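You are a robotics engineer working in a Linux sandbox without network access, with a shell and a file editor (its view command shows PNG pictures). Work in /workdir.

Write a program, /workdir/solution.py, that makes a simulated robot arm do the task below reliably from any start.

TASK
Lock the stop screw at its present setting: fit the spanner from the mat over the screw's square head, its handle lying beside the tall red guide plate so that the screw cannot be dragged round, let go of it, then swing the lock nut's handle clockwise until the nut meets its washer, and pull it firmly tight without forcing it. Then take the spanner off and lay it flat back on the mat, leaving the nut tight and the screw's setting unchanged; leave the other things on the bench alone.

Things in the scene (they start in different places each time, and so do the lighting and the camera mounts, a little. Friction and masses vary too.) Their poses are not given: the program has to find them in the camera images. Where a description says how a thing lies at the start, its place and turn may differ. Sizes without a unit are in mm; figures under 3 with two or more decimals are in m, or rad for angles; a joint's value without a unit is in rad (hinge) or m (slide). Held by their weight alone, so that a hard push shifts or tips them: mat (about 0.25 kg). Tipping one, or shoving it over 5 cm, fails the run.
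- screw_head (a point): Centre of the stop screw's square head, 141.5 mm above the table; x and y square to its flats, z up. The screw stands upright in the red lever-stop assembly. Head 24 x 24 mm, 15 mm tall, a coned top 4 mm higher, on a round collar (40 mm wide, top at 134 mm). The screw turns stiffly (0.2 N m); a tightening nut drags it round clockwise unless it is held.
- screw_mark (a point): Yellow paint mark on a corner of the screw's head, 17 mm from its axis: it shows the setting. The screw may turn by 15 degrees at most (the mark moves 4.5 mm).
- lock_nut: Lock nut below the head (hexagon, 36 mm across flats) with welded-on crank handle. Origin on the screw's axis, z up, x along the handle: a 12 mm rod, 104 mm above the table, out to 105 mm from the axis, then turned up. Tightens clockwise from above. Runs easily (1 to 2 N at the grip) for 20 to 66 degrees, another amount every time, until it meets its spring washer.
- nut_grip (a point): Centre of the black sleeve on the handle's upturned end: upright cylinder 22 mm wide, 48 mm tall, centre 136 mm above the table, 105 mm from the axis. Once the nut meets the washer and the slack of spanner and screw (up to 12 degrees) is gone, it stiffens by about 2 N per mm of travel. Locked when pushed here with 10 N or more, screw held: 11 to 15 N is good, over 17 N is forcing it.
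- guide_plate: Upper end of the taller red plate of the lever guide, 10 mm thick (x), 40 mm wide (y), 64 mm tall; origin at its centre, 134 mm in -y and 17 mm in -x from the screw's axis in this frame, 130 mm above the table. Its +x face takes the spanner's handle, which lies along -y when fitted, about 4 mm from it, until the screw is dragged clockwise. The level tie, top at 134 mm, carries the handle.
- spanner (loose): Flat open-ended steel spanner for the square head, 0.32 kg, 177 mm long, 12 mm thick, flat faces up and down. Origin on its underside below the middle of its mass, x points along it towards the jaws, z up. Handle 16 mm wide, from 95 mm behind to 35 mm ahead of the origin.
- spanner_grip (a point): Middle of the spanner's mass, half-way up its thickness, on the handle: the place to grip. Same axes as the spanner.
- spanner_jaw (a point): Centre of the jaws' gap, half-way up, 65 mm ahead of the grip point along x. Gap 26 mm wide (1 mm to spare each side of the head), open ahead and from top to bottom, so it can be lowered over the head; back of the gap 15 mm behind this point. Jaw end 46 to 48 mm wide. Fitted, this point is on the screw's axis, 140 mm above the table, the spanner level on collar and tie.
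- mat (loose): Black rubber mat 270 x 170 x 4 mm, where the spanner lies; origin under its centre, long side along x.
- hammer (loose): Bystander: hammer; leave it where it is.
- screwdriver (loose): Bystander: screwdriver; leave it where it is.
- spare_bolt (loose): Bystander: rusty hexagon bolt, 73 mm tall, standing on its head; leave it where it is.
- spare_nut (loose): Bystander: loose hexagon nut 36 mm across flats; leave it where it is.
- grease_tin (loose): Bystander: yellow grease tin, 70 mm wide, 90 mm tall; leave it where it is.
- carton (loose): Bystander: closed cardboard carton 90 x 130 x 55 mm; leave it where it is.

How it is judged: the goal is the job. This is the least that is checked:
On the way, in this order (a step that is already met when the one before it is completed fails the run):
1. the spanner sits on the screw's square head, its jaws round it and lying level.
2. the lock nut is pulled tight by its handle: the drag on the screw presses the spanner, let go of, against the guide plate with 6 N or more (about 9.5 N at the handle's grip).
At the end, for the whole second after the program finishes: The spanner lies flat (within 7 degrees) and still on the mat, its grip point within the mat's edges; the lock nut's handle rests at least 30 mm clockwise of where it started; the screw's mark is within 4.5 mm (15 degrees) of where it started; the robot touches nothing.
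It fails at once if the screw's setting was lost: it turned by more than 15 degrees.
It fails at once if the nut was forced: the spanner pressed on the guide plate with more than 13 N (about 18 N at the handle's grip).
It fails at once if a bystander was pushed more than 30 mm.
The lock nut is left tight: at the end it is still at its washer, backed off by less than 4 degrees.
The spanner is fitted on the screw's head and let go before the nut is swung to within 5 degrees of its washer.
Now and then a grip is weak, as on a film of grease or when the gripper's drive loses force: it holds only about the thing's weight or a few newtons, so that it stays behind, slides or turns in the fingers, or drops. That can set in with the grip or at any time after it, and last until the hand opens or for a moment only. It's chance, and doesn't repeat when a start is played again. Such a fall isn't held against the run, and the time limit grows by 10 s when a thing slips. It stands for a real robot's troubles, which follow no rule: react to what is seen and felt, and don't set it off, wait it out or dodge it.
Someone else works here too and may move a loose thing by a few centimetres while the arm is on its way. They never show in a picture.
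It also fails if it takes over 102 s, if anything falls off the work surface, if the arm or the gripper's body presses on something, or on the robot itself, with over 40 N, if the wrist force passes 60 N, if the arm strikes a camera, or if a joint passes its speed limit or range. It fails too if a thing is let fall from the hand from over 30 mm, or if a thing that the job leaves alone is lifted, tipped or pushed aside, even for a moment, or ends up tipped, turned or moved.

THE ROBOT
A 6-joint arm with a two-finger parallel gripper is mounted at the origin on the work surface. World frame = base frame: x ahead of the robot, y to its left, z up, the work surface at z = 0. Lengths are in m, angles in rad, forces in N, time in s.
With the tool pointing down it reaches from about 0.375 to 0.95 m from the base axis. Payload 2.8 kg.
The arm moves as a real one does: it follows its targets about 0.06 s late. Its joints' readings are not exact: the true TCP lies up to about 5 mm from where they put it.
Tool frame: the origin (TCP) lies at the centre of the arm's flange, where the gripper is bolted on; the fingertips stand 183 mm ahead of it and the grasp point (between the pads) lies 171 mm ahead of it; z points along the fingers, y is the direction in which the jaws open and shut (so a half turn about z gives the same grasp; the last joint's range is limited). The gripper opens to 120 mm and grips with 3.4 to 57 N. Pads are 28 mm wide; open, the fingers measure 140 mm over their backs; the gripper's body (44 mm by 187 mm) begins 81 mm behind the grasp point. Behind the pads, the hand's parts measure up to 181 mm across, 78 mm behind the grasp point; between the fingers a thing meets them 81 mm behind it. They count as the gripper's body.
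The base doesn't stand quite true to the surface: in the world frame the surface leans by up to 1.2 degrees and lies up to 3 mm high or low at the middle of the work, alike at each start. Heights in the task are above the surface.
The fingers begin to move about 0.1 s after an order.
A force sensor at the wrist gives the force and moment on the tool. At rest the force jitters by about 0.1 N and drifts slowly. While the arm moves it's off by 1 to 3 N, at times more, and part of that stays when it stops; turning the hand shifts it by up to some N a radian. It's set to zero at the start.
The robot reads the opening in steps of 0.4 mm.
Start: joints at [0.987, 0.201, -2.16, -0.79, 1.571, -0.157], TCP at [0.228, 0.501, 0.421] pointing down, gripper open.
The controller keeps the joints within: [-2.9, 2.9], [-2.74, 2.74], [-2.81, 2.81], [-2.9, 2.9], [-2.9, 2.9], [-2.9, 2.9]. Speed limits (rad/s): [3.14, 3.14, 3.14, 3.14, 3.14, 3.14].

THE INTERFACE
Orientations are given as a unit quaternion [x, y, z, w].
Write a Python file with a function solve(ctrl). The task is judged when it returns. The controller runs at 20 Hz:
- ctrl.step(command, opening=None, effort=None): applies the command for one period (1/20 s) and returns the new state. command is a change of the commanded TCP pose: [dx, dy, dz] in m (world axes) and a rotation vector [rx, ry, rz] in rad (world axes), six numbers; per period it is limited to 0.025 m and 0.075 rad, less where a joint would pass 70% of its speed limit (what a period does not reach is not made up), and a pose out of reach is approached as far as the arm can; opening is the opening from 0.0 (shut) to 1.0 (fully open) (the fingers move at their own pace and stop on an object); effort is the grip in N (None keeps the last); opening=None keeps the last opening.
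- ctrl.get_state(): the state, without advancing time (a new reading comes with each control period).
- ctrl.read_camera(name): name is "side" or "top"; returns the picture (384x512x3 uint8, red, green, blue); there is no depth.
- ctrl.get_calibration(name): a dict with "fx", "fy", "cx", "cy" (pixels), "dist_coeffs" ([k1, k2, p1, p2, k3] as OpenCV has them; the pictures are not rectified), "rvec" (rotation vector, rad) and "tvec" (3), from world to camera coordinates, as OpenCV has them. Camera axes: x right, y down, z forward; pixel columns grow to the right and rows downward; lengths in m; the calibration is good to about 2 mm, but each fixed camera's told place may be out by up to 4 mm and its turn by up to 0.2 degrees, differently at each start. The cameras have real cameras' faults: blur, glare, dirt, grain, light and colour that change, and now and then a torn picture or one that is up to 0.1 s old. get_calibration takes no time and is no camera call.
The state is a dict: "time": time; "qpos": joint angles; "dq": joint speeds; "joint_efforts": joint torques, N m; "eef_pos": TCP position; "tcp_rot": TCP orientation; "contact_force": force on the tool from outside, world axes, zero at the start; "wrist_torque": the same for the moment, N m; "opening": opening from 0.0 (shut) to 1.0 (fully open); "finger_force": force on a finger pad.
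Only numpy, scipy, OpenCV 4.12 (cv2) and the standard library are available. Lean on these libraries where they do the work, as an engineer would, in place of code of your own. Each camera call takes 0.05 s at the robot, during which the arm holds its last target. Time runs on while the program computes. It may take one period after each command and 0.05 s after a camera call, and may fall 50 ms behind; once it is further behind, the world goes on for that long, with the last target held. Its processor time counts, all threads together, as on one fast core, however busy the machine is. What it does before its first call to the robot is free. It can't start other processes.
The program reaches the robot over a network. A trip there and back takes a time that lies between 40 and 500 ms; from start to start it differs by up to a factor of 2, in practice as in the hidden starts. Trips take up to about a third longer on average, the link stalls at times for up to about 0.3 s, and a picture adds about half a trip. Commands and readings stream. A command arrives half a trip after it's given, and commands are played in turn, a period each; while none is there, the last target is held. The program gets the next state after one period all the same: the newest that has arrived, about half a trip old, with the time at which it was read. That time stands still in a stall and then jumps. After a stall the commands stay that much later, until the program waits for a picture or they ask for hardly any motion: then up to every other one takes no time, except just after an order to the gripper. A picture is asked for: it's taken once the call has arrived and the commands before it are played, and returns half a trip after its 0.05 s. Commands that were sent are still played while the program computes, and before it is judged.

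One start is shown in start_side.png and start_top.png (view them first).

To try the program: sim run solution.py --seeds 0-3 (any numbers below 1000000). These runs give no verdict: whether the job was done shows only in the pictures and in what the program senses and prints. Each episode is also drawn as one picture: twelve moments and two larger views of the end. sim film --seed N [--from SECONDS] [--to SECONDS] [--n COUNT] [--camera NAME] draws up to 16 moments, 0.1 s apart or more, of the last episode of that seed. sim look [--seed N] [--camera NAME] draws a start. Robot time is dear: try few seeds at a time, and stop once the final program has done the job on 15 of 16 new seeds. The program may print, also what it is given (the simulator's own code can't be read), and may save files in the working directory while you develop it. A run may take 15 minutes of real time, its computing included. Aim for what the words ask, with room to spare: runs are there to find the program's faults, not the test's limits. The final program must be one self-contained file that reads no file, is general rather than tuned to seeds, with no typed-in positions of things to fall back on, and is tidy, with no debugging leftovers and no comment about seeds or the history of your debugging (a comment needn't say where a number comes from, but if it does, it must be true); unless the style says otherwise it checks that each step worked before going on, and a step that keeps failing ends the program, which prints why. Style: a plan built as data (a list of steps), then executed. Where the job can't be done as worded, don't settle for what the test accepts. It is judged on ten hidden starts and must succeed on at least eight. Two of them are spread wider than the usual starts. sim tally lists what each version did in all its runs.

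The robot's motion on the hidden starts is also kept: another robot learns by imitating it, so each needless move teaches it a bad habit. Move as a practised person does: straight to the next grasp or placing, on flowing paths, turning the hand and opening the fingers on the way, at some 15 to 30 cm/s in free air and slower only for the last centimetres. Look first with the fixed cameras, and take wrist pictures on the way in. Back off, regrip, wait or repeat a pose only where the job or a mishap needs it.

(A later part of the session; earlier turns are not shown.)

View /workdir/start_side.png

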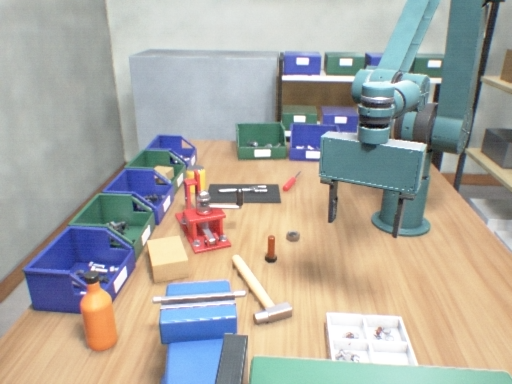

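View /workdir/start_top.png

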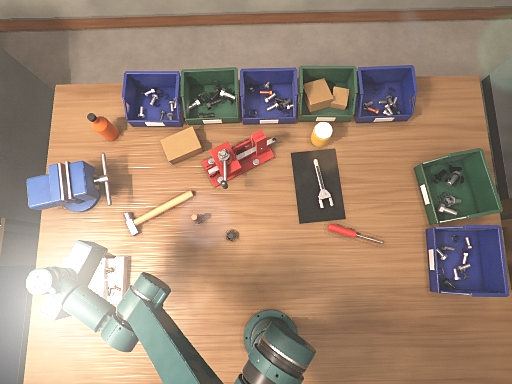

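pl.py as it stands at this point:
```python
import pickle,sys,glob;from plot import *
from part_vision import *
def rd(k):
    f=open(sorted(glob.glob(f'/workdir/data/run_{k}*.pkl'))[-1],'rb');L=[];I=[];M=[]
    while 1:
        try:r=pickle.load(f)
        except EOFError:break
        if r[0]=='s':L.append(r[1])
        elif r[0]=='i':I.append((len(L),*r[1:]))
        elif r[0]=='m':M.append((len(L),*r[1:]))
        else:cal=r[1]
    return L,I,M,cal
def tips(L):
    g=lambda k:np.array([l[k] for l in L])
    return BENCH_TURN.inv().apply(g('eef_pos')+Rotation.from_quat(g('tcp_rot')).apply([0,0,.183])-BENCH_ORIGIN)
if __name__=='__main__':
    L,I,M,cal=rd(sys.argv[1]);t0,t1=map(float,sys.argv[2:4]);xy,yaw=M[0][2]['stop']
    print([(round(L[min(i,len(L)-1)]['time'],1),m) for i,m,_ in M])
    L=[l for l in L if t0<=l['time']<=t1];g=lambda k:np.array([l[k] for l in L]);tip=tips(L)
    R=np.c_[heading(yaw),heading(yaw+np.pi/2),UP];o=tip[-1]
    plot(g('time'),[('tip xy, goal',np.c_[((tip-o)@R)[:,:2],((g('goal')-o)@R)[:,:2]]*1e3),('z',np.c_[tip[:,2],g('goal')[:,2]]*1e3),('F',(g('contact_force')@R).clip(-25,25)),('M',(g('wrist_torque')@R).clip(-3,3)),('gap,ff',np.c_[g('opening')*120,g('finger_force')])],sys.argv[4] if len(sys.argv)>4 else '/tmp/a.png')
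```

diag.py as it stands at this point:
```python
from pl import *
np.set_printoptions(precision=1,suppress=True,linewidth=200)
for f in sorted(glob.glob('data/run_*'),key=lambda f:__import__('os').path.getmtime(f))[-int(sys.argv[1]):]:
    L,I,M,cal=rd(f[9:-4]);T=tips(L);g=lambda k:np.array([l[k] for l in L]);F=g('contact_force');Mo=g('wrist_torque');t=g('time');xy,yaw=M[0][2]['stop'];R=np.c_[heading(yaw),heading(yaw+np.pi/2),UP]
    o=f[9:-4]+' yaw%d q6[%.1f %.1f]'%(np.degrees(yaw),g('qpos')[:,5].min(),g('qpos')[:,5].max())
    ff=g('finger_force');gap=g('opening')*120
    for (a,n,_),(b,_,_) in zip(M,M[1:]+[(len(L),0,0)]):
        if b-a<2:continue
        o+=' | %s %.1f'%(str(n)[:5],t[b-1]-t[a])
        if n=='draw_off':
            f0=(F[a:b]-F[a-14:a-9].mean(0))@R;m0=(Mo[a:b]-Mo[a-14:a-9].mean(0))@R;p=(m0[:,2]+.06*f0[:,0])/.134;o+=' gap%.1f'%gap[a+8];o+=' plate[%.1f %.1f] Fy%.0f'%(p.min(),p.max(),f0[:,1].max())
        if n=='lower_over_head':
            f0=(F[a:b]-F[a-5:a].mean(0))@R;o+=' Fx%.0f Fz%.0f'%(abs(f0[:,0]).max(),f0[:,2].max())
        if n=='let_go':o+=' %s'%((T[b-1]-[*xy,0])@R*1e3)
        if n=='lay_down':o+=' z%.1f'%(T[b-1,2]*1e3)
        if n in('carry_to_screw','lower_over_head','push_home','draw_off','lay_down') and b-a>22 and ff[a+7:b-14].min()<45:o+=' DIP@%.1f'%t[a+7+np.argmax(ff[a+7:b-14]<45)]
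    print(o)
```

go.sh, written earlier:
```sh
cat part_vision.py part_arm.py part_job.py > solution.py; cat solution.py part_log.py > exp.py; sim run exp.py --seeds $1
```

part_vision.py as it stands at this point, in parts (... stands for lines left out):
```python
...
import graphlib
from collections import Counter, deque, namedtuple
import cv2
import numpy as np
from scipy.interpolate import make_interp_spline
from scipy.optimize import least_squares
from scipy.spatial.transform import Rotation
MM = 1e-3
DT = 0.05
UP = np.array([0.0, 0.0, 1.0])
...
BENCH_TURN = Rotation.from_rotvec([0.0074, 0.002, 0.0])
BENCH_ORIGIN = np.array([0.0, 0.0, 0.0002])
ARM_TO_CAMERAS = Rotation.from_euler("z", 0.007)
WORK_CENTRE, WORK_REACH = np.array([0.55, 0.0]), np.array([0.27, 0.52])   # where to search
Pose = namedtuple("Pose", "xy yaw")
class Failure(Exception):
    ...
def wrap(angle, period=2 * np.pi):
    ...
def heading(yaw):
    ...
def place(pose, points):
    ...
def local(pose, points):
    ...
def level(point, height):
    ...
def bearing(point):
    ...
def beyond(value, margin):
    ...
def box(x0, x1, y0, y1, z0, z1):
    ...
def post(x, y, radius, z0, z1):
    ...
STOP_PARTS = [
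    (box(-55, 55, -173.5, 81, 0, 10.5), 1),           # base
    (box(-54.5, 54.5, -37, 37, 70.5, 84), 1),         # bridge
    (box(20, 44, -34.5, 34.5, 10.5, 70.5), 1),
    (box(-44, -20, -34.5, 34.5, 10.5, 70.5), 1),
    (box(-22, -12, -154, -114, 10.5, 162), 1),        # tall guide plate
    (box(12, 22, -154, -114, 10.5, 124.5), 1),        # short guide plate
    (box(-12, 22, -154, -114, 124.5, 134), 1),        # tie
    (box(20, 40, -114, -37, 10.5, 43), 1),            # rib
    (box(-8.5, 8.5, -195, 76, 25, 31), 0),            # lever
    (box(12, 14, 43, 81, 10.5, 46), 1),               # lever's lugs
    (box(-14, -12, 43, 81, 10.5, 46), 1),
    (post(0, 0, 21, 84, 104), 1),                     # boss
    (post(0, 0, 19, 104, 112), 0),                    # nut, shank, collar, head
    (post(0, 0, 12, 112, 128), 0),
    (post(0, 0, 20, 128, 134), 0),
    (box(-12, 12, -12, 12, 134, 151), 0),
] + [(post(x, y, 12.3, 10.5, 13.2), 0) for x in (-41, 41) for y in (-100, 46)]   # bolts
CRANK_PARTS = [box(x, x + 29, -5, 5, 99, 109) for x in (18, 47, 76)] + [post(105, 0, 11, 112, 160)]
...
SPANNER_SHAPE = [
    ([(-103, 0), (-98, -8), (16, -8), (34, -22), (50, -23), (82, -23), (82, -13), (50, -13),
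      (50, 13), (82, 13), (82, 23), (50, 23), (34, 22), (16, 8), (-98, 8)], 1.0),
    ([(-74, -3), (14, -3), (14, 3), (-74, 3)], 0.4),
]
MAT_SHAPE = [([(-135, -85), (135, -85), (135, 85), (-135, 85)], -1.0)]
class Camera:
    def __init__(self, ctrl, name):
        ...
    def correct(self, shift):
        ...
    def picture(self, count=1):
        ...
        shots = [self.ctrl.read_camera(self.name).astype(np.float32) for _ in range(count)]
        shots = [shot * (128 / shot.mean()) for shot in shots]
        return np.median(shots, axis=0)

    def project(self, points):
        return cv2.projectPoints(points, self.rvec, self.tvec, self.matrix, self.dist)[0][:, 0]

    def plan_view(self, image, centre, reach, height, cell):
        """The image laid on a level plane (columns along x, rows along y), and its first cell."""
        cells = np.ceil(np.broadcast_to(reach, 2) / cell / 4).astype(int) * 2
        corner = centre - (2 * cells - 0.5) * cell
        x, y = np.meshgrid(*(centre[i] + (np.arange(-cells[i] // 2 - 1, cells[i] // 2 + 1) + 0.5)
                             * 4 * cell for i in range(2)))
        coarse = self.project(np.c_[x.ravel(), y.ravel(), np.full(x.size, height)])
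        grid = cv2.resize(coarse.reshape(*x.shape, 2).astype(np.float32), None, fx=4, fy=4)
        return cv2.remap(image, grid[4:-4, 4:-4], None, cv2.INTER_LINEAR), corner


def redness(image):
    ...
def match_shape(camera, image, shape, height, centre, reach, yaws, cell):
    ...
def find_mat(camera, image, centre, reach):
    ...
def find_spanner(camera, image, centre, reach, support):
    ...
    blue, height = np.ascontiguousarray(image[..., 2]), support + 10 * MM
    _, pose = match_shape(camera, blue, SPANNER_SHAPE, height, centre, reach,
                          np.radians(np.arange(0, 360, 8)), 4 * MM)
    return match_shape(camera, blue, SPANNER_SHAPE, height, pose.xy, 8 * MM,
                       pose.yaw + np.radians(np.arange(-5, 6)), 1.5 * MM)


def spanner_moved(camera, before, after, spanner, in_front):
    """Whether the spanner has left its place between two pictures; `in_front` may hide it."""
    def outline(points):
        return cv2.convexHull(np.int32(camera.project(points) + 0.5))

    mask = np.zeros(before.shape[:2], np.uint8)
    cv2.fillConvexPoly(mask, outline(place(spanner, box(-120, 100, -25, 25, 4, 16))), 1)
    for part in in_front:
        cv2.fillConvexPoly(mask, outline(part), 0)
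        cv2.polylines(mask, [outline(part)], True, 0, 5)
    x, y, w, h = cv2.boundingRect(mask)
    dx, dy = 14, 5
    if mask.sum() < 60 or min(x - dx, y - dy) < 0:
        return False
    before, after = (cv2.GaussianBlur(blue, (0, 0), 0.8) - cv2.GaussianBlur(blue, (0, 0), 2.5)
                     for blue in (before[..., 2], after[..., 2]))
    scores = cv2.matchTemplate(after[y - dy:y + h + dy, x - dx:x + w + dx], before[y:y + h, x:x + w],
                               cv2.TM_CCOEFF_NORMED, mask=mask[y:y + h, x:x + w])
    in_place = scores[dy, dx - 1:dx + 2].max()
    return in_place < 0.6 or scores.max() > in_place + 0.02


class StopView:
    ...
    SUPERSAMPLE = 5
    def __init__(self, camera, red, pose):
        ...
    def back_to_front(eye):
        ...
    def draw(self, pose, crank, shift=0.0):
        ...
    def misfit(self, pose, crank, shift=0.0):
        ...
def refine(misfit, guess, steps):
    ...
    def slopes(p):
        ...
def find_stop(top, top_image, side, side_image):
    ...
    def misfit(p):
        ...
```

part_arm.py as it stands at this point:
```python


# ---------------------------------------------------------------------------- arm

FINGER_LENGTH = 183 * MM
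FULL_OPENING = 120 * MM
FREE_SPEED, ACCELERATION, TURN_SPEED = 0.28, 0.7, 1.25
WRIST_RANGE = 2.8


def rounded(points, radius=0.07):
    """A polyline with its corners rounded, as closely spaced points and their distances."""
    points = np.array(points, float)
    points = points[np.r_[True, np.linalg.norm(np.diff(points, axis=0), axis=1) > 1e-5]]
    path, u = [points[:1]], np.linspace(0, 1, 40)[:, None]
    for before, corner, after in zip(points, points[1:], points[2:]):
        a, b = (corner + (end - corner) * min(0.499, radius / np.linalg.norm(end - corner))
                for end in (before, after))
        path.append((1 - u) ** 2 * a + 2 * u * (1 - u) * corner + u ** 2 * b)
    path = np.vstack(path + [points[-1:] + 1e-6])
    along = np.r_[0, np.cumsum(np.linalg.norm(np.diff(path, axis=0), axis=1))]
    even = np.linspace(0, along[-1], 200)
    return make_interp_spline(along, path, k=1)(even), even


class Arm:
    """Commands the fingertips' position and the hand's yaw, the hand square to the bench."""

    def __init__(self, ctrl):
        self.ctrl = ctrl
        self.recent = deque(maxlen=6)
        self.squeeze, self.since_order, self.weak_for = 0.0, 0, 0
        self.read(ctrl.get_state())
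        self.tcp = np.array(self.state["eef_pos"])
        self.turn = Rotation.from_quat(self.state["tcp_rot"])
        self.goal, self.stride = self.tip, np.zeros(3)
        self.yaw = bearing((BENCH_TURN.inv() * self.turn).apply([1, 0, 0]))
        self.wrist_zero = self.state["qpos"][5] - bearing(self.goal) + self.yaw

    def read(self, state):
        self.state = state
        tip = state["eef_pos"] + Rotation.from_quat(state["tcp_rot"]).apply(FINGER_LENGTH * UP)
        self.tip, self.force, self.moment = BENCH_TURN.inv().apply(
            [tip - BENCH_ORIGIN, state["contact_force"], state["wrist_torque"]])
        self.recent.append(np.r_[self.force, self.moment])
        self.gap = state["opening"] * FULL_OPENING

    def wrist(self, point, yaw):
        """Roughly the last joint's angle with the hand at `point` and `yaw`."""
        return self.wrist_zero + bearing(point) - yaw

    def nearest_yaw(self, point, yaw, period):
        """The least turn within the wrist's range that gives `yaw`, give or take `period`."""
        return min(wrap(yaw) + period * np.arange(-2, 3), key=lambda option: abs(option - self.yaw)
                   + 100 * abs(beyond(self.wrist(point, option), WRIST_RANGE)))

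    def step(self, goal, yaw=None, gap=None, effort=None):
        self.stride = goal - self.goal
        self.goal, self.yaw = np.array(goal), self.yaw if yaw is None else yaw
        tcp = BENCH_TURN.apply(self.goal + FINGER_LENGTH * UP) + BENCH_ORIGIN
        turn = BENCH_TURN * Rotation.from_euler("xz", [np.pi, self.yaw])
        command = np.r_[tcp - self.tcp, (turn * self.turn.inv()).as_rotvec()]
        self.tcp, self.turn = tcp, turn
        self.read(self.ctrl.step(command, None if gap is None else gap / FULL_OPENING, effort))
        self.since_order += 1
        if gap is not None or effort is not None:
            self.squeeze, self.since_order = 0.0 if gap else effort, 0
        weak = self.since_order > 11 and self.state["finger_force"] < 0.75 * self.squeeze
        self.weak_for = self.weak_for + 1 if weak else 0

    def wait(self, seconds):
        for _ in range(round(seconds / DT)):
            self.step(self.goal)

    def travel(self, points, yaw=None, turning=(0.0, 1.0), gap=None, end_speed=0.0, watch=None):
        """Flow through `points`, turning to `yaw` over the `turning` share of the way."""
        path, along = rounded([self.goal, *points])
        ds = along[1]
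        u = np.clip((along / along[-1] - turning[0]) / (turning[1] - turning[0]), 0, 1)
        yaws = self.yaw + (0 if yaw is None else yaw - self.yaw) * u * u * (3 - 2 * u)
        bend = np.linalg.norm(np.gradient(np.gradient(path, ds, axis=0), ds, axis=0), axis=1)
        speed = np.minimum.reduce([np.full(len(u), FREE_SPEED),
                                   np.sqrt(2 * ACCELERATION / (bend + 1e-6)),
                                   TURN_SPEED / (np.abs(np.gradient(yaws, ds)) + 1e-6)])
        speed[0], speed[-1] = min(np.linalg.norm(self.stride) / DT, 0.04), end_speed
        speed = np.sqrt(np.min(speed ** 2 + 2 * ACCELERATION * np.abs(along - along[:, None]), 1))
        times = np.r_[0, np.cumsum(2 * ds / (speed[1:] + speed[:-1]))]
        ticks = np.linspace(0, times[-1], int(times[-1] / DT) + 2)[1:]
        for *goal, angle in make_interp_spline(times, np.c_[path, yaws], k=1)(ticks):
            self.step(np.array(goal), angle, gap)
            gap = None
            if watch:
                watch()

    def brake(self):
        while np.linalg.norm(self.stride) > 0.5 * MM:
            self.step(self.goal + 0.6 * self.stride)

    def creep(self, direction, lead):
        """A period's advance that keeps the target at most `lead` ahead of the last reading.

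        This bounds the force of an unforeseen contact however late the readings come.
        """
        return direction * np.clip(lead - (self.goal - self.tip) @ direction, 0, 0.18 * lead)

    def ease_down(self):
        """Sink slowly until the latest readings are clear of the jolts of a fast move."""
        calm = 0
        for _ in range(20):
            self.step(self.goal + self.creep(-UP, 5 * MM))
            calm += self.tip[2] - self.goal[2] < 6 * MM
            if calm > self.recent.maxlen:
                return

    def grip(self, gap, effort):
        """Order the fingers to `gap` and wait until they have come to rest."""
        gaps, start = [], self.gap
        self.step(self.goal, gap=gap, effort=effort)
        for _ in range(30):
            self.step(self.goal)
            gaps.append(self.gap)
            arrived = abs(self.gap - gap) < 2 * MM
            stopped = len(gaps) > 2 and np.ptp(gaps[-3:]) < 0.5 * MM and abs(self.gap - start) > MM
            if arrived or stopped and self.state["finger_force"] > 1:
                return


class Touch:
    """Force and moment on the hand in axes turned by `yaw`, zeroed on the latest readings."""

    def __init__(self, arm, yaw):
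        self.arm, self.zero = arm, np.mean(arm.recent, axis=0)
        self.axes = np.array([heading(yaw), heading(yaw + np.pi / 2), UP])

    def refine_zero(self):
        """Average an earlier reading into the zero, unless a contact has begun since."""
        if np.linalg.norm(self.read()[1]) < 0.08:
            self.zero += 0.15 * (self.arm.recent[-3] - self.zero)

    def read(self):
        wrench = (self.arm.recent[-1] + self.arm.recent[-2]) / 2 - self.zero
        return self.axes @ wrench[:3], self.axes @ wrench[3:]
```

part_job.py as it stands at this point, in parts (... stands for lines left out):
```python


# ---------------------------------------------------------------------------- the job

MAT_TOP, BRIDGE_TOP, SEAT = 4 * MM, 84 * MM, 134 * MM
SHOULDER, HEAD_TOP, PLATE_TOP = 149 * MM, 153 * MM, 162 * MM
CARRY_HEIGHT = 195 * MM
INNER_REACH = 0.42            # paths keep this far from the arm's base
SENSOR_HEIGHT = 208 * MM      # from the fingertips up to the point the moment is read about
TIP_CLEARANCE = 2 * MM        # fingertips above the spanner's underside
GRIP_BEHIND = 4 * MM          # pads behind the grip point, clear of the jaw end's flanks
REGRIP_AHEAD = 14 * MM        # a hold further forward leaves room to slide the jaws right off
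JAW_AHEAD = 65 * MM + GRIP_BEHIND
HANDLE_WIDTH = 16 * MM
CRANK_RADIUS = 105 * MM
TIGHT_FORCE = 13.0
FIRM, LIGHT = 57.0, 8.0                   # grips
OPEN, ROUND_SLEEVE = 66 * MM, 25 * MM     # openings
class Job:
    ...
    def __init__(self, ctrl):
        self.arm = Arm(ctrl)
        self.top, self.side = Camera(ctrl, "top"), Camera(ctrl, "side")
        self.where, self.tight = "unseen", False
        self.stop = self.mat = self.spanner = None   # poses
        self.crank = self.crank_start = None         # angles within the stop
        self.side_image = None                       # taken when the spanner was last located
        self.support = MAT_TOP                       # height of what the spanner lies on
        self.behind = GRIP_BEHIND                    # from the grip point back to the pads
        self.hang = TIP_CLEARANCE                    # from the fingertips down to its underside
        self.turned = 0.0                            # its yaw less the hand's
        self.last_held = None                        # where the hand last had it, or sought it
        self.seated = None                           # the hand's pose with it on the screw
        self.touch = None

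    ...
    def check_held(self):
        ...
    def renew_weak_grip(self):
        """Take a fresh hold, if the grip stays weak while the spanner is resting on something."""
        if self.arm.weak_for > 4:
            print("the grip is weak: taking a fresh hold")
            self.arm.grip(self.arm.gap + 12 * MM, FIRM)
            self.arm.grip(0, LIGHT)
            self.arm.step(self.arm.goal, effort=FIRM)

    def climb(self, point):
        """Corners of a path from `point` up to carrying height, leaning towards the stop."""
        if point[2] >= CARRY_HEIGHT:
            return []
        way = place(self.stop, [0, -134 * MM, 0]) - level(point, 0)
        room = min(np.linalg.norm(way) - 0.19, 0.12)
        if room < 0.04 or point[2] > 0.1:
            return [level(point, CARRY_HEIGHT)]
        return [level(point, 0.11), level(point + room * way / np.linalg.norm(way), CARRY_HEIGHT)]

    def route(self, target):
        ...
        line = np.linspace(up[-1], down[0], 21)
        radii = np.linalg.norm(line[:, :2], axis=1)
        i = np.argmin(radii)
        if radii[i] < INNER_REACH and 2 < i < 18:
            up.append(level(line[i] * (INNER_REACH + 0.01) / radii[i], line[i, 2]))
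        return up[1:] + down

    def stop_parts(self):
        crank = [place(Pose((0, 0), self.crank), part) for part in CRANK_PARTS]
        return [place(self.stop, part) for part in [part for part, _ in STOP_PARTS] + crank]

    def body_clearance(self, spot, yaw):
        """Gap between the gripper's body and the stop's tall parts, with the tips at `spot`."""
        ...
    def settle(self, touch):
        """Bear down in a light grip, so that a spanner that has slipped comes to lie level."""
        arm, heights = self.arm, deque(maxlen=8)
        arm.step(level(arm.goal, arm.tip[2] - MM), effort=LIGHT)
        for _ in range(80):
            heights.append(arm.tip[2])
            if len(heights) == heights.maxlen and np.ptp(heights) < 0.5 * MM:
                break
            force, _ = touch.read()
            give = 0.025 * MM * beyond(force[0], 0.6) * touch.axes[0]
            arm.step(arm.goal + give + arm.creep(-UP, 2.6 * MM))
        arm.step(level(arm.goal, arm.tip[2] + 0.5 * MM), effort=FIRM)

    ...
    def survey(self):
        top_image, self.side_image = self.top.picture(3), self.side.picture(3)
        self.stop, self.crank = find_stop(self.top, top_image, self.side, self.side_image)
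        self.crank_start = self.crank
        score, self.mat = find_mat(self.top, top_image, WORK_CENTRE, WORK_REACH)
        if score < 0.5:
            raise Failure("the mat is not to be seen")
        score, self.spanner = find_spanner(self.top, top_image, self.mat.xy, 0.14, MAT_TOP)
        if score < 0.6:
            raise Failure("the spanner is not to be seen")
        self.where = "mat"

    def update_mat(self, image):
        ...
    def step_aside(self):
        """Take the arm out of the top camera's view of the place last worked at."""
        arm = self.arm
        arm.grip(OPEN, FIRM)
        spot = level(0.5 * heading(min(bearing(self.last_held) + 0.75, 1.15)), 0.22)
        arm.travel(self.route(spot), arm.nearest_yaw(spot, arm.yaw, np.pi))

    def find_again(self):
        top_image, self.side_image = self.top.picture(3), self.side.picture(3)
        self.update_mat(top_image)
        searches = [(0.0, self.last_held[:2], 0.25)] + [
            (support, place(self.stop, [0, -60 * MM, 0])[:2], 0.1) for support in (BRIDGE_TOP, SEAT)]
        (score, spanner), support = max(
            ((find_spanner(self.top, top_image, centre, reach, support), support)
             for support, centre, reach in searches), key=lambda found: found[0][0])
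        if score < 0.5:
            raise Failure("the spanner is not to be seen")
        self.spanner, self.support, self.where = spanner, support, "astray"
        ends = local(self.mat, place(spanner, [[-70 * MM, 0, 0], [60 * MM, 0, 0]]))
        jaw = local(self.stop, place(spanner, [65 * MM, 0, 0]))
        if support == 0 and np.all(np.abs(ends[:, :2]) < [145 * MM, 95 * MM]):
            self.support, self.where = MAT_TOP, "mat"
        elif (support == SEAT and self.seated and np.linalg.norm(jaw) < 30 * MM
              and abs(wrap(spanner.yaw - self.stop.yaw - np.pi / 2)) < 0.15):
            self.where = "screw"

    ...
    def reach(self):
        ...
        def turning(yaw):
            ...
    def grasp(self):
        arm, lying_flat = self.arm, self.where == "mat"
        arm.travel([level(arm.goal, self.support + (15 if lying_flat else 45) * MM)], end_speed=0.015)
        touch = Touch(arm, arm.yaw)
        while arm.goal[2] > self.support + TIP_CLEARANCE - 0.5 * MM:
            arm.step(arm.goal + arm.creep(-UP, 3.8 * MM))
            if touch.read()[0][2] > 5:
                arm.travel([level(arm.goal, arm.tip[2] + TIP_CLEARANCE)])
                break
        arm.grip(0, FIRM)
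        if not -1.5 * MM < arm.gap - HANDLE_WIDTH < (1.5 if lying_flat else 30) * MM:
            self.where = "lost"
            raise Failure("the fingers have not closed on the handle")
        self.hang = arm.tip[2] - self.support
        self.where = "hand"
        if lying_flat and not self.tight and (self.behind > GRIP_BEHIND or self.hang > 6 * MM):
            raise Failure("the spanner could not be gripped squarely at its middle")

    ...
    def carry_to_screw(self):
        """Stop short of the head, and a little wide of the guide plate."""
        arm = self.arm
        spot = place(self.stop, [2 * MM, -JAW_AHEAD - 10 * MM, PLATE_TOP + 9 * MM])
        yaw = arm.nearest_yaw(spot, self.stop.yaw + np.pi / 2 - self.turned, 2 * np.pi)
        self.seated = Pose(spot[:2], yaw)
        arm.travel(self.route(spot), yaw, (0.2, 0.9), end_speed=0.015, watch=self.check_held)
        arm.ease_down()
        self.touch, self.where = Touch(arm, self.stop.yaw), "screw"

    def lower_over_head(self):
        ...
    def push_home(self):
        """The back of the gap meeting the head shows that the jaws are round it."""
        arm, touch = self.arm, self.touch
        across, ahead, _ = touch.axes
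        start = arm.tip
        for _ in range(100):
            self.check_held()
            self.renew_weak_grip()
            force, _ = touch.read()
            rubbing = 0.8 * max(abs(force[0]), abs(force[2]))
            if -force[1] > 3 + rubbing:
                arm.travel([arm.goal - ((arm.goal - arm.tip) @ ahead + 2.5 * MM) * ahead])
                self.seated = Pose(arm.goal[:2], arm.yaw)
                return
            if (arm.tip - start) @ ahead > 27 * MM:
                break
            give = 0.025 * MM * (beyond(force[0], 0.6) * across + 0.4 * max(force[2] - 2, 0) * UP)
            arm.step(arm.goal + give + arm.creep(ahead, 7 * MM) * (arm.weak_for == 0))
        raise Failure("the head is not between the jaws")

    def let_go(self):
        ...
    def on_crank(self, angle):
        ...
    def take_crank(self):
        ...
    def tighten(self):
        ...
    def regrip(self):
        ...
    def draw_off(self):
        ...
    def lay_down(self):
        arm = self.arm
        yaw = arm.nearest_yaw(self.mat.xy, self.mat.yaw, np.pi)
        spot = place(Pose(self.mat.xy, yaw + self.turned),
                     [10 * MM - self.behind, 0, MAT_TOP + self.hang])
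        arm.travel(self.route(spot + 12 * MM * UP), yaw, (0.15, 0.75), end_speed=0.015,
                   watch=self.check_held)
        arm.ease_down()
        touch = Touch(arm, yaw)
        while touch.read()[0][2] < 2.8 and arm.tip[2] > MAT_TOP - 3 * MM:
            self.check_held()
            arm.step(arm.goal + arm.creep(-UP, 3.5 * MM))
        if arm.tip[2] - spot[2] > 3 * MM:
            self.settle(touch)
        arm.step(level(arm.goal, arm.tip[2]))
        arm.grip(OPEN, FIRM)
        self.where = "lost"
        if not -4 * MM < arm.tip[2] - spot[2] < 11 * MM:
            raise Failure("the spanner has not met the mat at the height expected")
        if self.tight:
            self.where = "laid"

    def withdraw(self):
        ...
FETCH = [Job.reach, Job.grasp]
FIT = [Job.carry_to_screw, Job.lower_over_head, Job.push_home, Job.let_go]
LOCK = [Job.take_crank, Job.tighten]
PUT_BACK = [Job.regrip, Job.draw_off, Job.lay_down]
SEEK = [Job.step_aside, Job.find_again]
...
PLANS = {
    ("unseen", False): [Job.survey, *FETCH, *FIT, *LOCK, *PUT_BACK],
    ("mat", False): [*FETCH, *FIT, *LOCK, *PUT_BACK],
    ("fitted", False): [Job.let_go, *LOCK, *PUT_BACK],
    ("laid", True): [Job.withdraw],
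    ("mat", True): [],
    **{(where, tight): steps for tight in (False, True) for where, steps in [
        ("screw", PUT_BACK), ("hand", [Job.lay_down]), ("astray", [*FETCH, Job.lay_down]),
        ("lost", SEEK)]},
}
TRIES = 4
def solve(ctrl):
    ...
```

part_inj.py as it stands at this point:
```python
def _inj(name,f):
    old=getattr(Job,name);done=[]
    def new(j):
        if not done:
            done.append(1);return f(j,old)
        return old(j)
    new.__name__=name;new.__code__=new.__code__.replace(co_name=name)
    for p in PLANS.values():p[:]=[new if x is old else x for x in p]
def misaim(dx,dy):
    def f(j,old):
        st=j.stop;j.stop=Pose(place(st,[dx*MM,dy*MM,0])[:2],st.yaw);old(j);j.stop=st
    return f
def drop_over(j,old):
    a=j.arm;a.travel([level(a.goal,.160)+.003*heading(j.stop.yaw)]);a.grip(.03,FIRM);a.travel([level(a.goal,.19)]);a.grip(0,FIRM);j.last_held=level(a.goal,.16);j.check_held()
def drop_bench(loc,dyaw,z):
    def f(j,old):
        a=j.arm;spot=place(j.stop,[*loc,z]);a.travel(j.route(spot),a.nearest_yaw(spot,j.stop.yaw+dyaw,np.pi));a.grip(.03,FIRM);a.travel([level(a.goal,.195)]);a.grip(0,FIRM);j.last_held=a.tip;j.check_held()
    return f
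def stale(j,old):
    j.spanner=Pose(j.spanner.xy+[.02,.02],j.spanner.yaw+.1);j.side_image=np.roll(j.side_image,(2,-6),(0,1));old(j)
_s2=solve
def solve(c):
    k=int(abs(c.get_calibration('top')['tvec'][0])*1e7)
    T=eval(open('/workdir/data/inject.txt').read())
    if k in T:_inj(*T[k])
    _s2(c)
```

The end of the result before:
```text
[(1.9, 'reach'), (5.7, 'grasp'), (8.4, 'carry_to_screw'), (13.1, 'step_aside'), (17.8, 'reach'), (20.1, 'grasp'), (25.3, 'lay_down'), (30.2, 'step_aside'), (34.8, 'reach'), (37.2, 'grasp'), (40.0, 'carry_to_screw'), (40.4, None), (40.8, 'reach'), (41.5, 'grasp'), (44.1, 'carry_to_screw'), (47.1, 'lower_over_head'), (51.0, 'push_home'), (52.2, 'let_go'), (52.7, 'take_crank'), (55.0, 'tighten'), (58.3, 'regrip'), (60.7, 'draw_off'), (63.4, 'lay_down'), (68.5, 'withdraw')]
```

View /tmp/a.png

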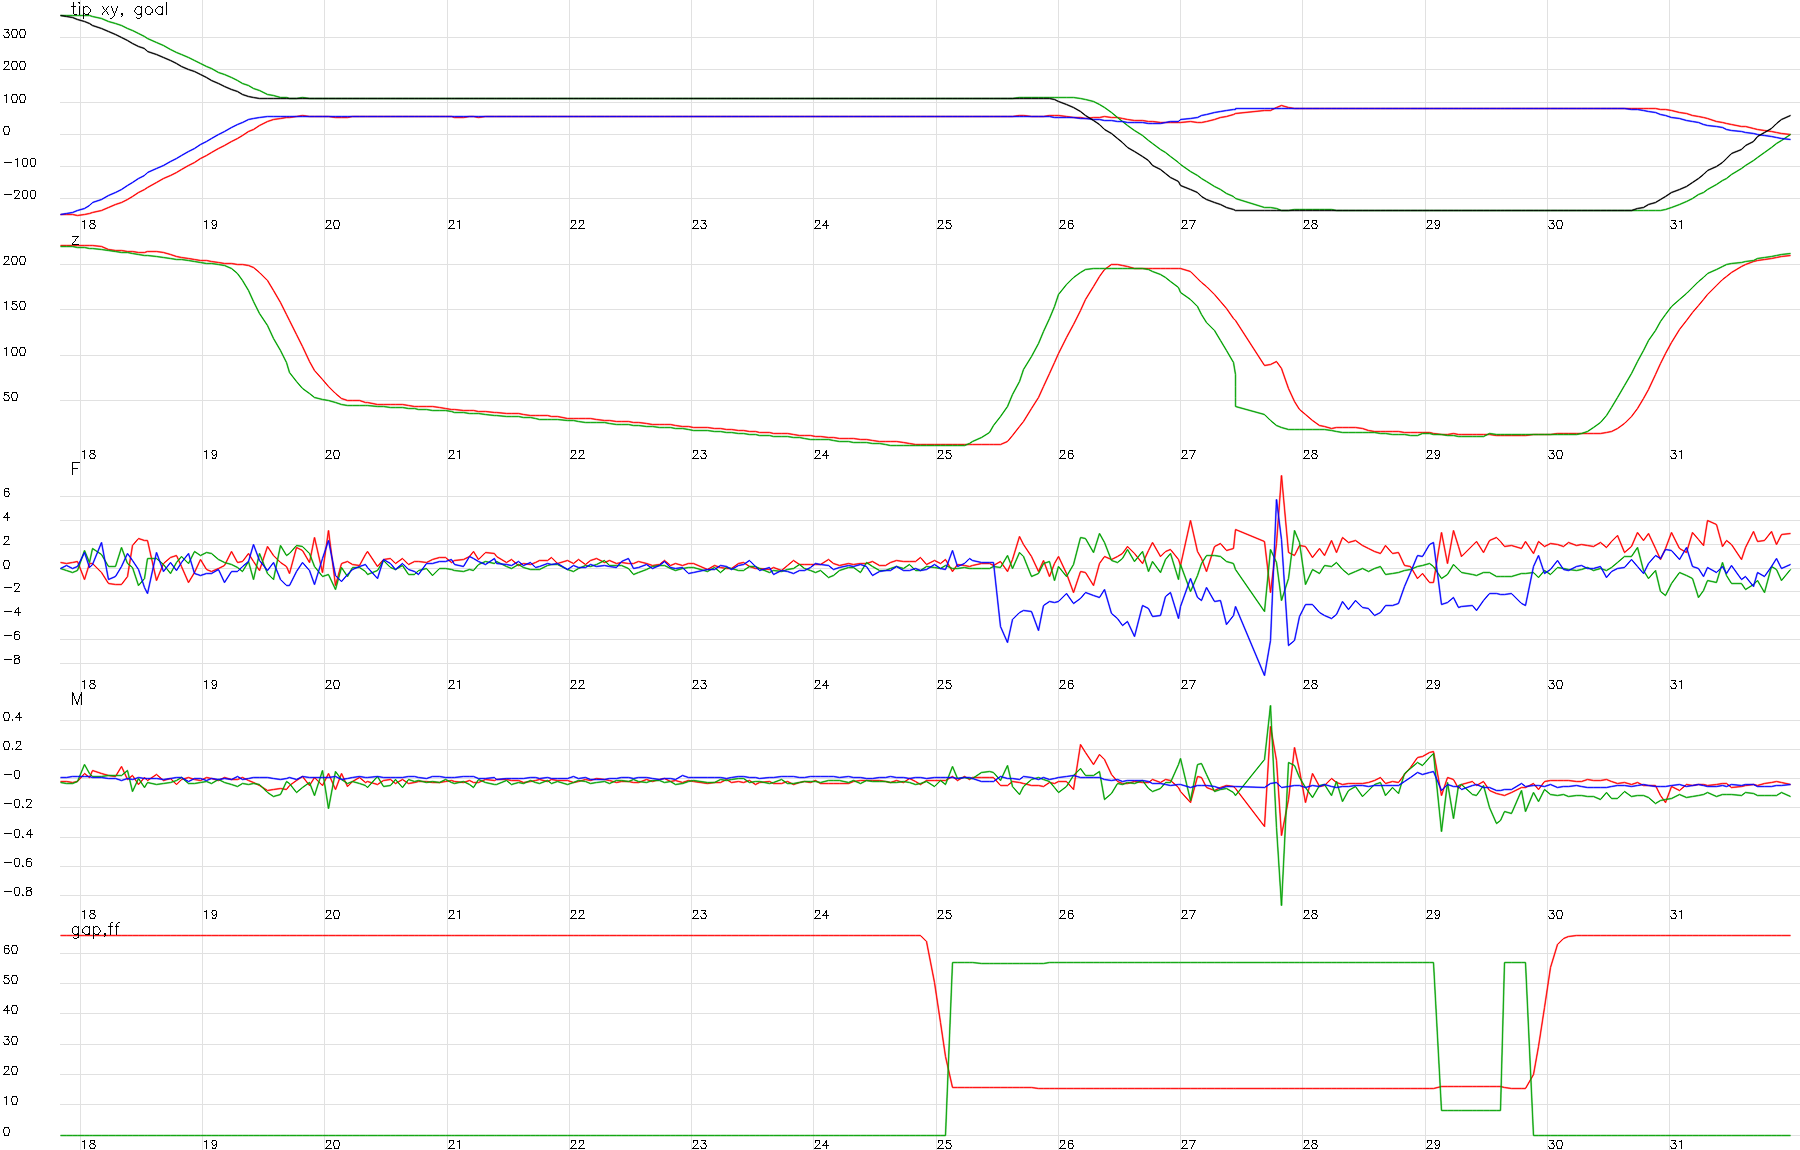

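```bash
cd /workdir; cat > sub.py <<'E'
from pl import *
class C:
    def __init__(s,cal,I):s.cal=cal;s.I=I
    def get_calibration(s,n):return s.cal[n]
    def read_camera(s,n):
        k=next(i for i,x in enumerate(s.I) if x[1]==n);return s.I.pop(k)[2]
ims=[]
for k,skip in(('81461_25516',0),('174697_25216',0),('169805_25542',0),('111527_25517',1),('20565_25324',1)):
    L,I,M,cal=rd(k);c=C(cal,I);top=Camera(c,'top');a=top.picture(3);[top.picture() for _ in range(skip)];b=top.picture(3);v=M[0][2];sp=Pose(*v['spanner']);st=Pose(*v['stop'])
    hole=np.zeros(a.shape[:2],'u1');cv2.fillConvexPoly(hole,cv2.convexHull(np.int32(top.project(place(sp,box(-112,92,-32,32,4,16)))+.5)),1)
    bg=a.copy();bg[hole>0]=np.percentile(a[hole>0],35,axis=0)
    gain=cv2.medianBlur(np.uint8(np.clip(100*(cv2.blur(b[...,2],(3,3))+5)/(cv2.blur(bg[...,2],(3,3))+5),0,255)),31)/100
    for n,im in(('raw',b),('sub',(b-bg*gain[...,None]).astype('f4'))):
        print(k,n,[(round(s,2),(p.xy*1e3).round().tolist(),round(np.degrees(p.yaw))) for s,p in(find_spanner(top,im,c_,r,h) for h,c_,r in((0,np.array([.55,-.1]),.33),(.084,place(st,[0,-.06,0])[:2],.1),(.134,place(st,[0,-.06,0])[:2],.1)))])
    ims.append(np.hstack([b[100:230,170:400,2],im[100:230,170:400,2]+100]))
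cv2.imwrite('/tmp/a.png',cv2.resize(np.vstack(ims).clip(0,255).astype('u1'),None,fx=2,fy=2))
E
python3 sub.py
```

View /tmp/a.png

```text
81461_25516 raw [(0.74, [565.0, 56.0], 55), (0.67, [545.0, 53.0], 55), (0.6, [532.0, 50.0], 55)]
81461_25516 sub [(0.77, [565.0, 56.0], 55), (0.69, [545.0, 53.0], 55), (0.62, [533.0, 51.0], 55)]
174697_25216 raw [(0.64, [577.0, 173.0], 95), (0.72, [557.0, 159.0], 95), (0.73, [545.0, 153.0], 95)]
174697_25216 sub [(0.69, [577.0, 169.0], 95), (0.79, [555.0, 157.0], 94), (0.82, [543.0, 151.0], 94)]
169805_25542 raw [(0.93, [497.0, -301.0], 169), (0.54, [549.0, 44.0], 55), (0.53, [536.0, 38.0], 55)]
169805_25542 sub [(0.88, [497.0, -301.0], 169), (0.49, [557.0, 34.0], 114), (0.48, [547.0, 31.0], 115)]
111527_25517 raw [(0.94, [509.0, -251.0], 0), (0.44, [571.0, 100.0], 111), (0.46, [555.0, 125.0], 265)]
111527_25517 sub [(0.93, [509.0, -251.0], 0), (0.47, [636.0, 196.0], 122), (0.46, [515.0, 140.0], 1)]
20565_25324 raw [(0.95, [477.0, -395.0], 6), (0.47, [595.0, -27.0], 261), (0.49, [583.0, -22.0], 261)]
20565_25324 sub [(0.95, [477.0, -395.0], 6), (0.48, [628.0, -65.0], 171), (0.49, [548.0, -70.0], 25)]
```

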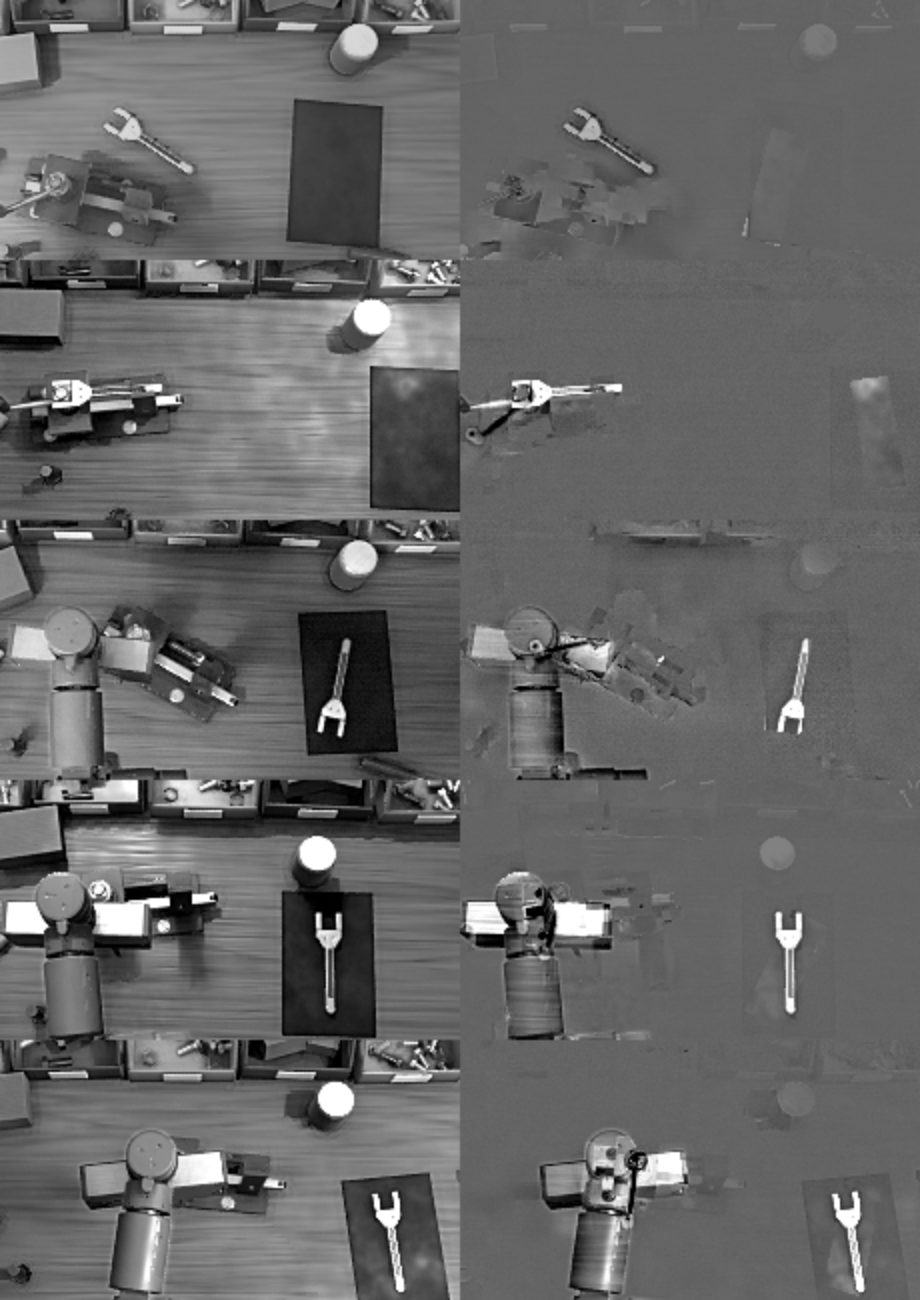

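```bash
cd /workdir; python3 - <<'E'
def cut(a,b,new):
    global s
    i=s.index(a);j=s.index(b,i);s=s[:i]+new+s[j:]
def rep(a,b):
    global s
    assert a in s,a
    s=s.replace(a,b)
s=open('part_vision.py').read()
rep('''def spanner_moved(''','''def without_spanner(camera, image, spanner):
    """The image with the spanner painted over in the colour of the mat."""
    hole = camera.cover([place(spanner, box(-112, 92, -32, 32, 4, 16))], image) > 0
    return np.where(hole[..., None], np.percentile(image[hole], 35, axis=0), image).astype(np.float32)


def changes(before, after):
    """What is new in a picture, allowing for a change of light."""
    ratio = (cv2.blur(after, (3, 3)) + 5) / (cv2.blur(before, (3, 3)) + 5)
    return after - before * cv2.medianBlur(np.uint8(np.clip(100 * ratio, 0, 255)), 31) / 100


def spanner_moved(''')
cut("    def outline(points):","    x, y, w, h = cv2.bound",'''    mask = camera.cover([place(spanner, box(-120, 100, -25, 25, 4, 16))], before)
    mask[cv2.dilate(camera.cover(in_front, before), np.ones((5, 5))) > 0] = 0
''')
rep('''    def plan_view(''','''    def cover(self, parts, image):
        """Mask of the pixels of `image` that convex parts cover."""
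        mask = np.zeros(image.shape[:2], np.uint8)
        for part in parts:
            cv2.fillConvexPoly(mask, cv2.convexHull(np.int32(self.project(part) + 0.5)), 1)
        return mask

    def plan_view(''')
open('part_vision.py','w').write(s)

s=open('part_arm.py').read()
cut("    def travel(","        bend =",'''    def travel(self, points, yaw=None, may_turn=None, gap=None, end_speed=0.0, watch=None):
        """Flow through `points`, turning to `yaw` along the stretch that `may_turn` allows."""
        path, along = rounded([self.goal, *points])
        ds = along[1]
        free = may_turn(path) if may_turn else np.zeros(len(path))
        u = np.cumsum(free + 1e-6) / np.sum(free + 1e-6)
        yaws = self.yaw + (0 if yaw is None else yaw - self.yaw) * u * u * (3 - 2 * u)
''')
open('part_arm.py','w').write(s)

s=open('part_job.py').read()
cut("    def climb(self","    def stop_parts",'''    def to_plate(self, points):
        """The level way from `points` to the guide plate."""
        return (place(self.stop, [0, -134 * MM, 0]) - points) * [1, 1, 0]

    def is_clear(self, path):
        """Where on a path the spanner can turn without meeting anything."""
        far = np.linalg.norm(self.to_plate(path), axis=1) > PLATE_BERTH
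        return path[:, 2] > np.where(far, CLUTTER_HEIGHT, PLATE_TOP + 12 * MM)

    def climb(self, point):
        """Corners of a path from `point` up to carrying height, leaning towards the stop."""
        if point[2] >= CARRY_HEIGHT:
            return []
        way = self.to_plate(point)
        room = min(np.linalg.norm(way) - PLATE_BERTH, 0.12)
        if room < 0.04 or point[2] > CLUTTER_HEIGHT:
            return [level(point, CARRY_HEIGHT)]
        return [level(point, CLUTTER_HEIGHT + 10 * MM),
                level(point + room * way / np.linalg.norm(way), CARRY_HEIGHT)]

    def go(self, target, yaw, **options):
        """Travel to `target` over the stop and round the arm's base."""
        start, corners = self.arm.goal, [target]
        if np.linalg.norm((target - start)[:2]) > 35 * MM:
            up, down = [start, *self.climb(start)], [*self.climb(target)[::-1], target]
            line = np.linspace(up[-1], down[0], 21)
            radii = np.linalg.norm(line[:, :2], axis=1)
            i = np.argmin(radii)
            if radii[i] < INNER_REACH and 2 < i < 18:
                up.append(level(line[i] * (INNER_REACH + 0.01) / radii[i], line[i, 2]))
            corners = up[1:] + down
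        self.arm.travel(corners, yaw, self.is_clear, **options)

''')
rep("CARRY_HEIGHT = 195 * MM\n","CLUTTER_HEIGHT, CARRY_HEIGHT = 100 * MM, 195 * MM\nPLATE_BERTH = 0.19            # nearer the guide plate than this, paths keep above it\n")
import re
s,n=re.subn(r"arm\.travel\(self\.route\((.*?)\), (.*?), \(0[\d.]*, 0\.\d+\)",r"self.go(\1, \2",s);print(n)
rep("arm.travel(self.route(spot), arm.nearest_yaw(spot, arm.yaw, np.pi))","self.go(spot, arm.nearest_yaw(spot, arm.yaw, np.pi))")
s=re.sub(r"end_speed=0.015,\n\s+watch","end_speed=0.015, watch",s)
cut("        arm.step(level(arm.goal, arm.tip[2] - MM), effort=LIGHT)","            give = 0.025",'''        arm.step(arm.goal, effort=LIGHT)
        for _ in range(80):
            heights.append(arm.tip[2])
            force, _ = touch.read()
            if len(heights) == heights.maxlen and np.ptp(heights) < 0.5 * MM and force[2] > 4:
                break
''')
rep("deque(maxlen=8)","deque(maxlen=12)")
rep("arm.step(arm.goal + give + arm.creep(-UP, 2.6 * MM))","arm.step(arm.goal + give + arm.creep(-UP, 3 * MM))")
rep('''            raise Failure("the spanner is not to be seen")
        self.where = "mat"
''','''            raise Failure("the spanner is not to be seen")
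        self.where, self.bare_image = "mat", without_spanner(self.top, top_image, self.spanner)
''')
rep("        self.side_image = None ","        self.bare_image = None                       # the bench from above, less the spanner\n        self.side_image = None ")
cut("        searches = [","        self.spanner, self.support, self.where",'''        news, on_stop = changes(self.bare_image, top_image), place(self.stop, [0, -70 * MM, 0])
        searches = {0.0: (WORK_CENTRE, WORK_REACH), BRIDGE_TOP / 2: (on_stop[:2], 0.12),
                    BRIDGE_TOP: (on_stop[:2], 0.1), SEAT: (on_stop[:2], 0.08)}
        found = {support: find_spanner(self.top, news, *area, support)
                 for support, area in searches.items()}
        support = max(found, key=lambda height: found[height][0])
        score, spanner = found[support]
        if score < 0.53:
            self.last_held = on_stop
            raise Failure("the spanner is not to be seen")
''')
rep("""        while arm.goal[2] > self.support + TIP_CLEARANCE - 0.5 * MM:""","""        # On the stop its height is only roughly known, so the pads reach further down.
        floor = self.support + (TIP_CLEARANCE if self.support <= MAT_TOP else -8 * MM)
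        while arm.goal[2] > floor - 0.5 * MM:""")
rep("self.hang = arm.tip[2] - self.support\n","self.hang = max(arm.tip[2] - self.support, TIP_CLEARANCE)\n")
rep("(15 if lying_flat else 45)","(15 if lying_flat else 35)")
rep("-JAW_AHEAD - 10 * MM","-JAW_AHEAD - 8 * MM")
rep("@ ahead > 27 * MM","@ ahead > 25 * MM")
open('part_job.py','w').write(s)
E
sed -i "s/'route',/'go','to_plate','is_clear',/" part_log.py; sed -i 's/a.travel(j.route(spot),/j.go(spot,/' part_inj.py; grep -n "self.go(" part_job.py; bash go.sh 21-28; python3 diag.py 8
```

```text
5
147:        self.go(spot, arm.nearest_yaw(spot, arm.yaw, np.pi))
191:        self.go(hover, yaw, gap=OPEN)
227:        self.go(spot, yaw, end_speed=0.015, watch=self.check_held)
310:        self.go(spot, yaw, gap=OPEN)
367:        self.go(spot, self.seated.yaw)
407:        self.go(spot + 12 * MM * UP, yaw, end_speed=0.015, watch=self.check_held)
seed 21: ran (32.53 s, 0.33 s of it while the program computed)
  peaks (forces smoothed over 0.04 s; joint_speed as a share of its limit): {'wrist_N': 23.28, 'joint_speed': 0.34}
  printed:
    KEY 17685_25685
    spanner 0.93 [ 419.25 -222.75] 4 0.004
    nut swung 63 degrees, pulled with 12.6 N
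    done
seed 22: ran (33.87 s, 0.34 s of it while the program computed)
  peaks (forces smoothed over 0.04 s; joint_speed as a share of its limit): {'wrist_N': 28.38, 'joint_speed': 0.35}
  printed:
    KEY 257192_25685
    spanner 0.89 [ 441.25 -255.25] 3 0.004
    nut swung 63 degrees, pulled with 12.4 N
    done
seed 23: ran (37.97 s, 0.3 s of it while the program computed)
  peaks (forces smoothed over 0.04 s; joint_speed as a share of its limit): {'wrist_N': 23.49, 'joint_speed': 0.56}
  printed:
    KEY 36017_25685
    spanner 0.91 [ 493.75 -409.75] 174 0.004
    nut swung 59 degrees, pulled with 12.8 N
    done
seed 24: ran (33.26 s, 0.31 s of it while the program computed)
  peaks (forces smoothed over 0.04 s; joint_speed as a share of its limit): {'wrist_N': 27.14, 'joint_speed': 0.34}
  printed:
    KEY 197106_25685
    spanner 0.90 [ 584.25 -283.75] 11 0.004
    nut swung 49 degrees, pulled with 12.7 N
    done
seed 25: ran (34.47 s, 0.31 s of it while the program computed)
  peaks (forces smoothed over 0.04 s; joint_speed as a share of its limit): {'wrist_N': 29.71, 'joint_speed': 0.54}
  printed:
    KEY 178971_25711
    spanner 0.93 [ 431.25 -252.25] 191 0.004
    nut swung 49 degrees, pulled with 12.9 N
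    done
seed 26: ran (35.53 s, 0.32 s of it while the program computed)
  peaks (forces smoothed over 0.04 s; joint_speed as a share of its limit): {'wrist_N': 25.58, 'joint_speed': 0.56}
  printed:
    KEY 58625_25712
    spanner 0.95 [ 534.25 -172.25] 143 0.004
    carry_to_screw: the spanner has slipped out of the fingers
    nut swung 56 degrees, pulled with 12.6 N
    done
seed 27: ran (35.73 s, 0.35 s of it while the program computed)
  peaks (forces smoothed over 0.04 s; joint_speed as a share of its limit): {'wrist_N': 26.94, 'joint_speed': 0.34}
  printed:
    KEY 82486_25712
    spanner 0.93 [ 425.75 -237.25] 319 0.004
    nut swung 79 degrees, pulled with 12.8 N
    done
seed 28: ran (33.33 s, 0.33 s of it while the program computed)
  peaks (forces smoothed over 0.04 s; joint_speed as a share of its limit): {'wrist_N': 24.31, 'joint_speed': 0.54}
  printed:
    KEY 199398_25714
    spanner 0.92 [ 536.25 -280.25] 185 0.004
    nut swung 37 degrees, pulled with 12.5 N
    done
seed 21 drawn, picture: /workdir/pics/film_61_21.png
seed 22 drawn, picture: /workdir/pics/film_61_22.png
seed 23 drawn, picture: /workdir/pics/film_61_23.png
seed 24 drawn, picture: /workdir/pics/film_61_24.png
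seed 25 drawn, picture: /workdir/pics/film_61_25.png
seed 26 drawn, picture: /workdir/pics/film_61_26.png
seed 27 drawn, picture: /workdir/pics/film_61_27.png
seed 28 drawn, picture: /workdir/pics/film_61_28.png
8 run
17685_25685 yaw1 q6[-2.1 -0.2] | reach 3.4 | grasp 2.3 | carry 2.8 | lower 3.0 Fx2 Fz4 | push_ 0.7 | let_g 0.5 [  2.1 -69.7 137.7] | take_ 1.9 | tight 4.4 | regri 2.4 | draw_ 2.0 gap15.7 plate[-2.5 4.1] Fy18 | lay_d 4.5 z5.8 | withd 0.6
197106_25685 yaw0 q6[-2.0 -0.2] | reach 3.7 | grasp 2.7 | carry 2.7 | lower 3.5 Fx1 Fz1 | push_ 0.7 | let_g 0.5 [  2.7 -73.1 138.5] | take_ 1.9 | tight 3.8 | regri 2.5 | draw_ 1.8 gap15.7 plate[-3.4 6.9] Fy20 | lay_d 5.0 z6.2 | withd 0.6
257192_25685 yaw12 q6[-2.8 -0.2] | reach 3.6 | grasp 2.7 | carry 2.9 | lower 3.4 Fx1 Fz1 | push_ 0.9 | let_g 0.5 [  2.6 -63.8 137.6] | take_ 2.1 | tight 3.8 | regri 2.5 | draw_ 1.8 gap15.7 plate[-4.6 6.5] Fy18 | lay_d 4.9 z5.2 | withd 0.6
36017_25685 yaw-22 q6[-0.7 2.5] | reach 4.0 | grasp 2.7 | carry 3.2 | lower 4.7 Fx9 Fz8 | push_ 1.3 | let_g 0.6 [ -0.2 -62.8 136.8] | take_ 2.4 | tight 4.6 | regri 2.4 | draw_ 2.1 gap15.7 plate[-2.2 0.6] Fy19 | lay_d 5.0 z4.3 | withd 0.6
178971_25711 yaw2 q6[-0.9 1.5] | reach 3.7 | grasp 2.8 | carry 3.1 | lower 3.7 Fx3 Fz4 | push_ 1.1 | let_g 0.5 [  3.8 -67.7 137.9] | take_ 2.1 | tight 3.6 | regri 2.4 | draw_ 1.9 gap15.7 plate[-1.2 8.1] Fy19 | lay_d 4.8 z5.5 | withd 0.6
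199398_25714 yaw-11 q6[-0.7 2.7] | reach 3.7 | grasp 2.1 | carry 2.9 | lower 3.0 Fx1 Fz1 | push_ 0.9 | let_g 0.5 [  1.7 -70.2 136.5] | take_ 1.9 | tight 3.9 | regri 2.3 | draw_ 3.7 gap15.7 plate[-5.8 3.6] Fy23 | lay_d 4.3 z6.7 | withd 0.6
82486_25712 yaw-1 q6[-2.5 0.1] | reach 3.5 | grasp 2.2 | carry 3.3 | lower 3.3 Fx4 Fz7 | push_ 1.2 | let_g 0.5 [  3.9 -58.3 140.1] | take_ 2.0 | tight 5.3 | regri 2.3 | draw_ 3.2 gap15.7 plate[-3.8 8.5] Fy25 | lay_d 4.6 z6.9 | withd 0.6
58625_25712 yaw10 q6[-0.4 1.9] | reach 3.5 | grasp 2.2 | carry 0.3 | None 0.3 | reach 0.4 | grasp 2.2 | carry 2.4 | lower 3.5 Fx5 Fz8 | push_ 1.1 | let_g 0.5 [  2.  -65.4 137.9] | take_ 1.9 | tight 4.3 | regri 2.3 | draw_ 1.8 gap15.7 plate[-5.4 6.9] Fy21 | lay_d 4.5 z4.5 | withd 0.6
```

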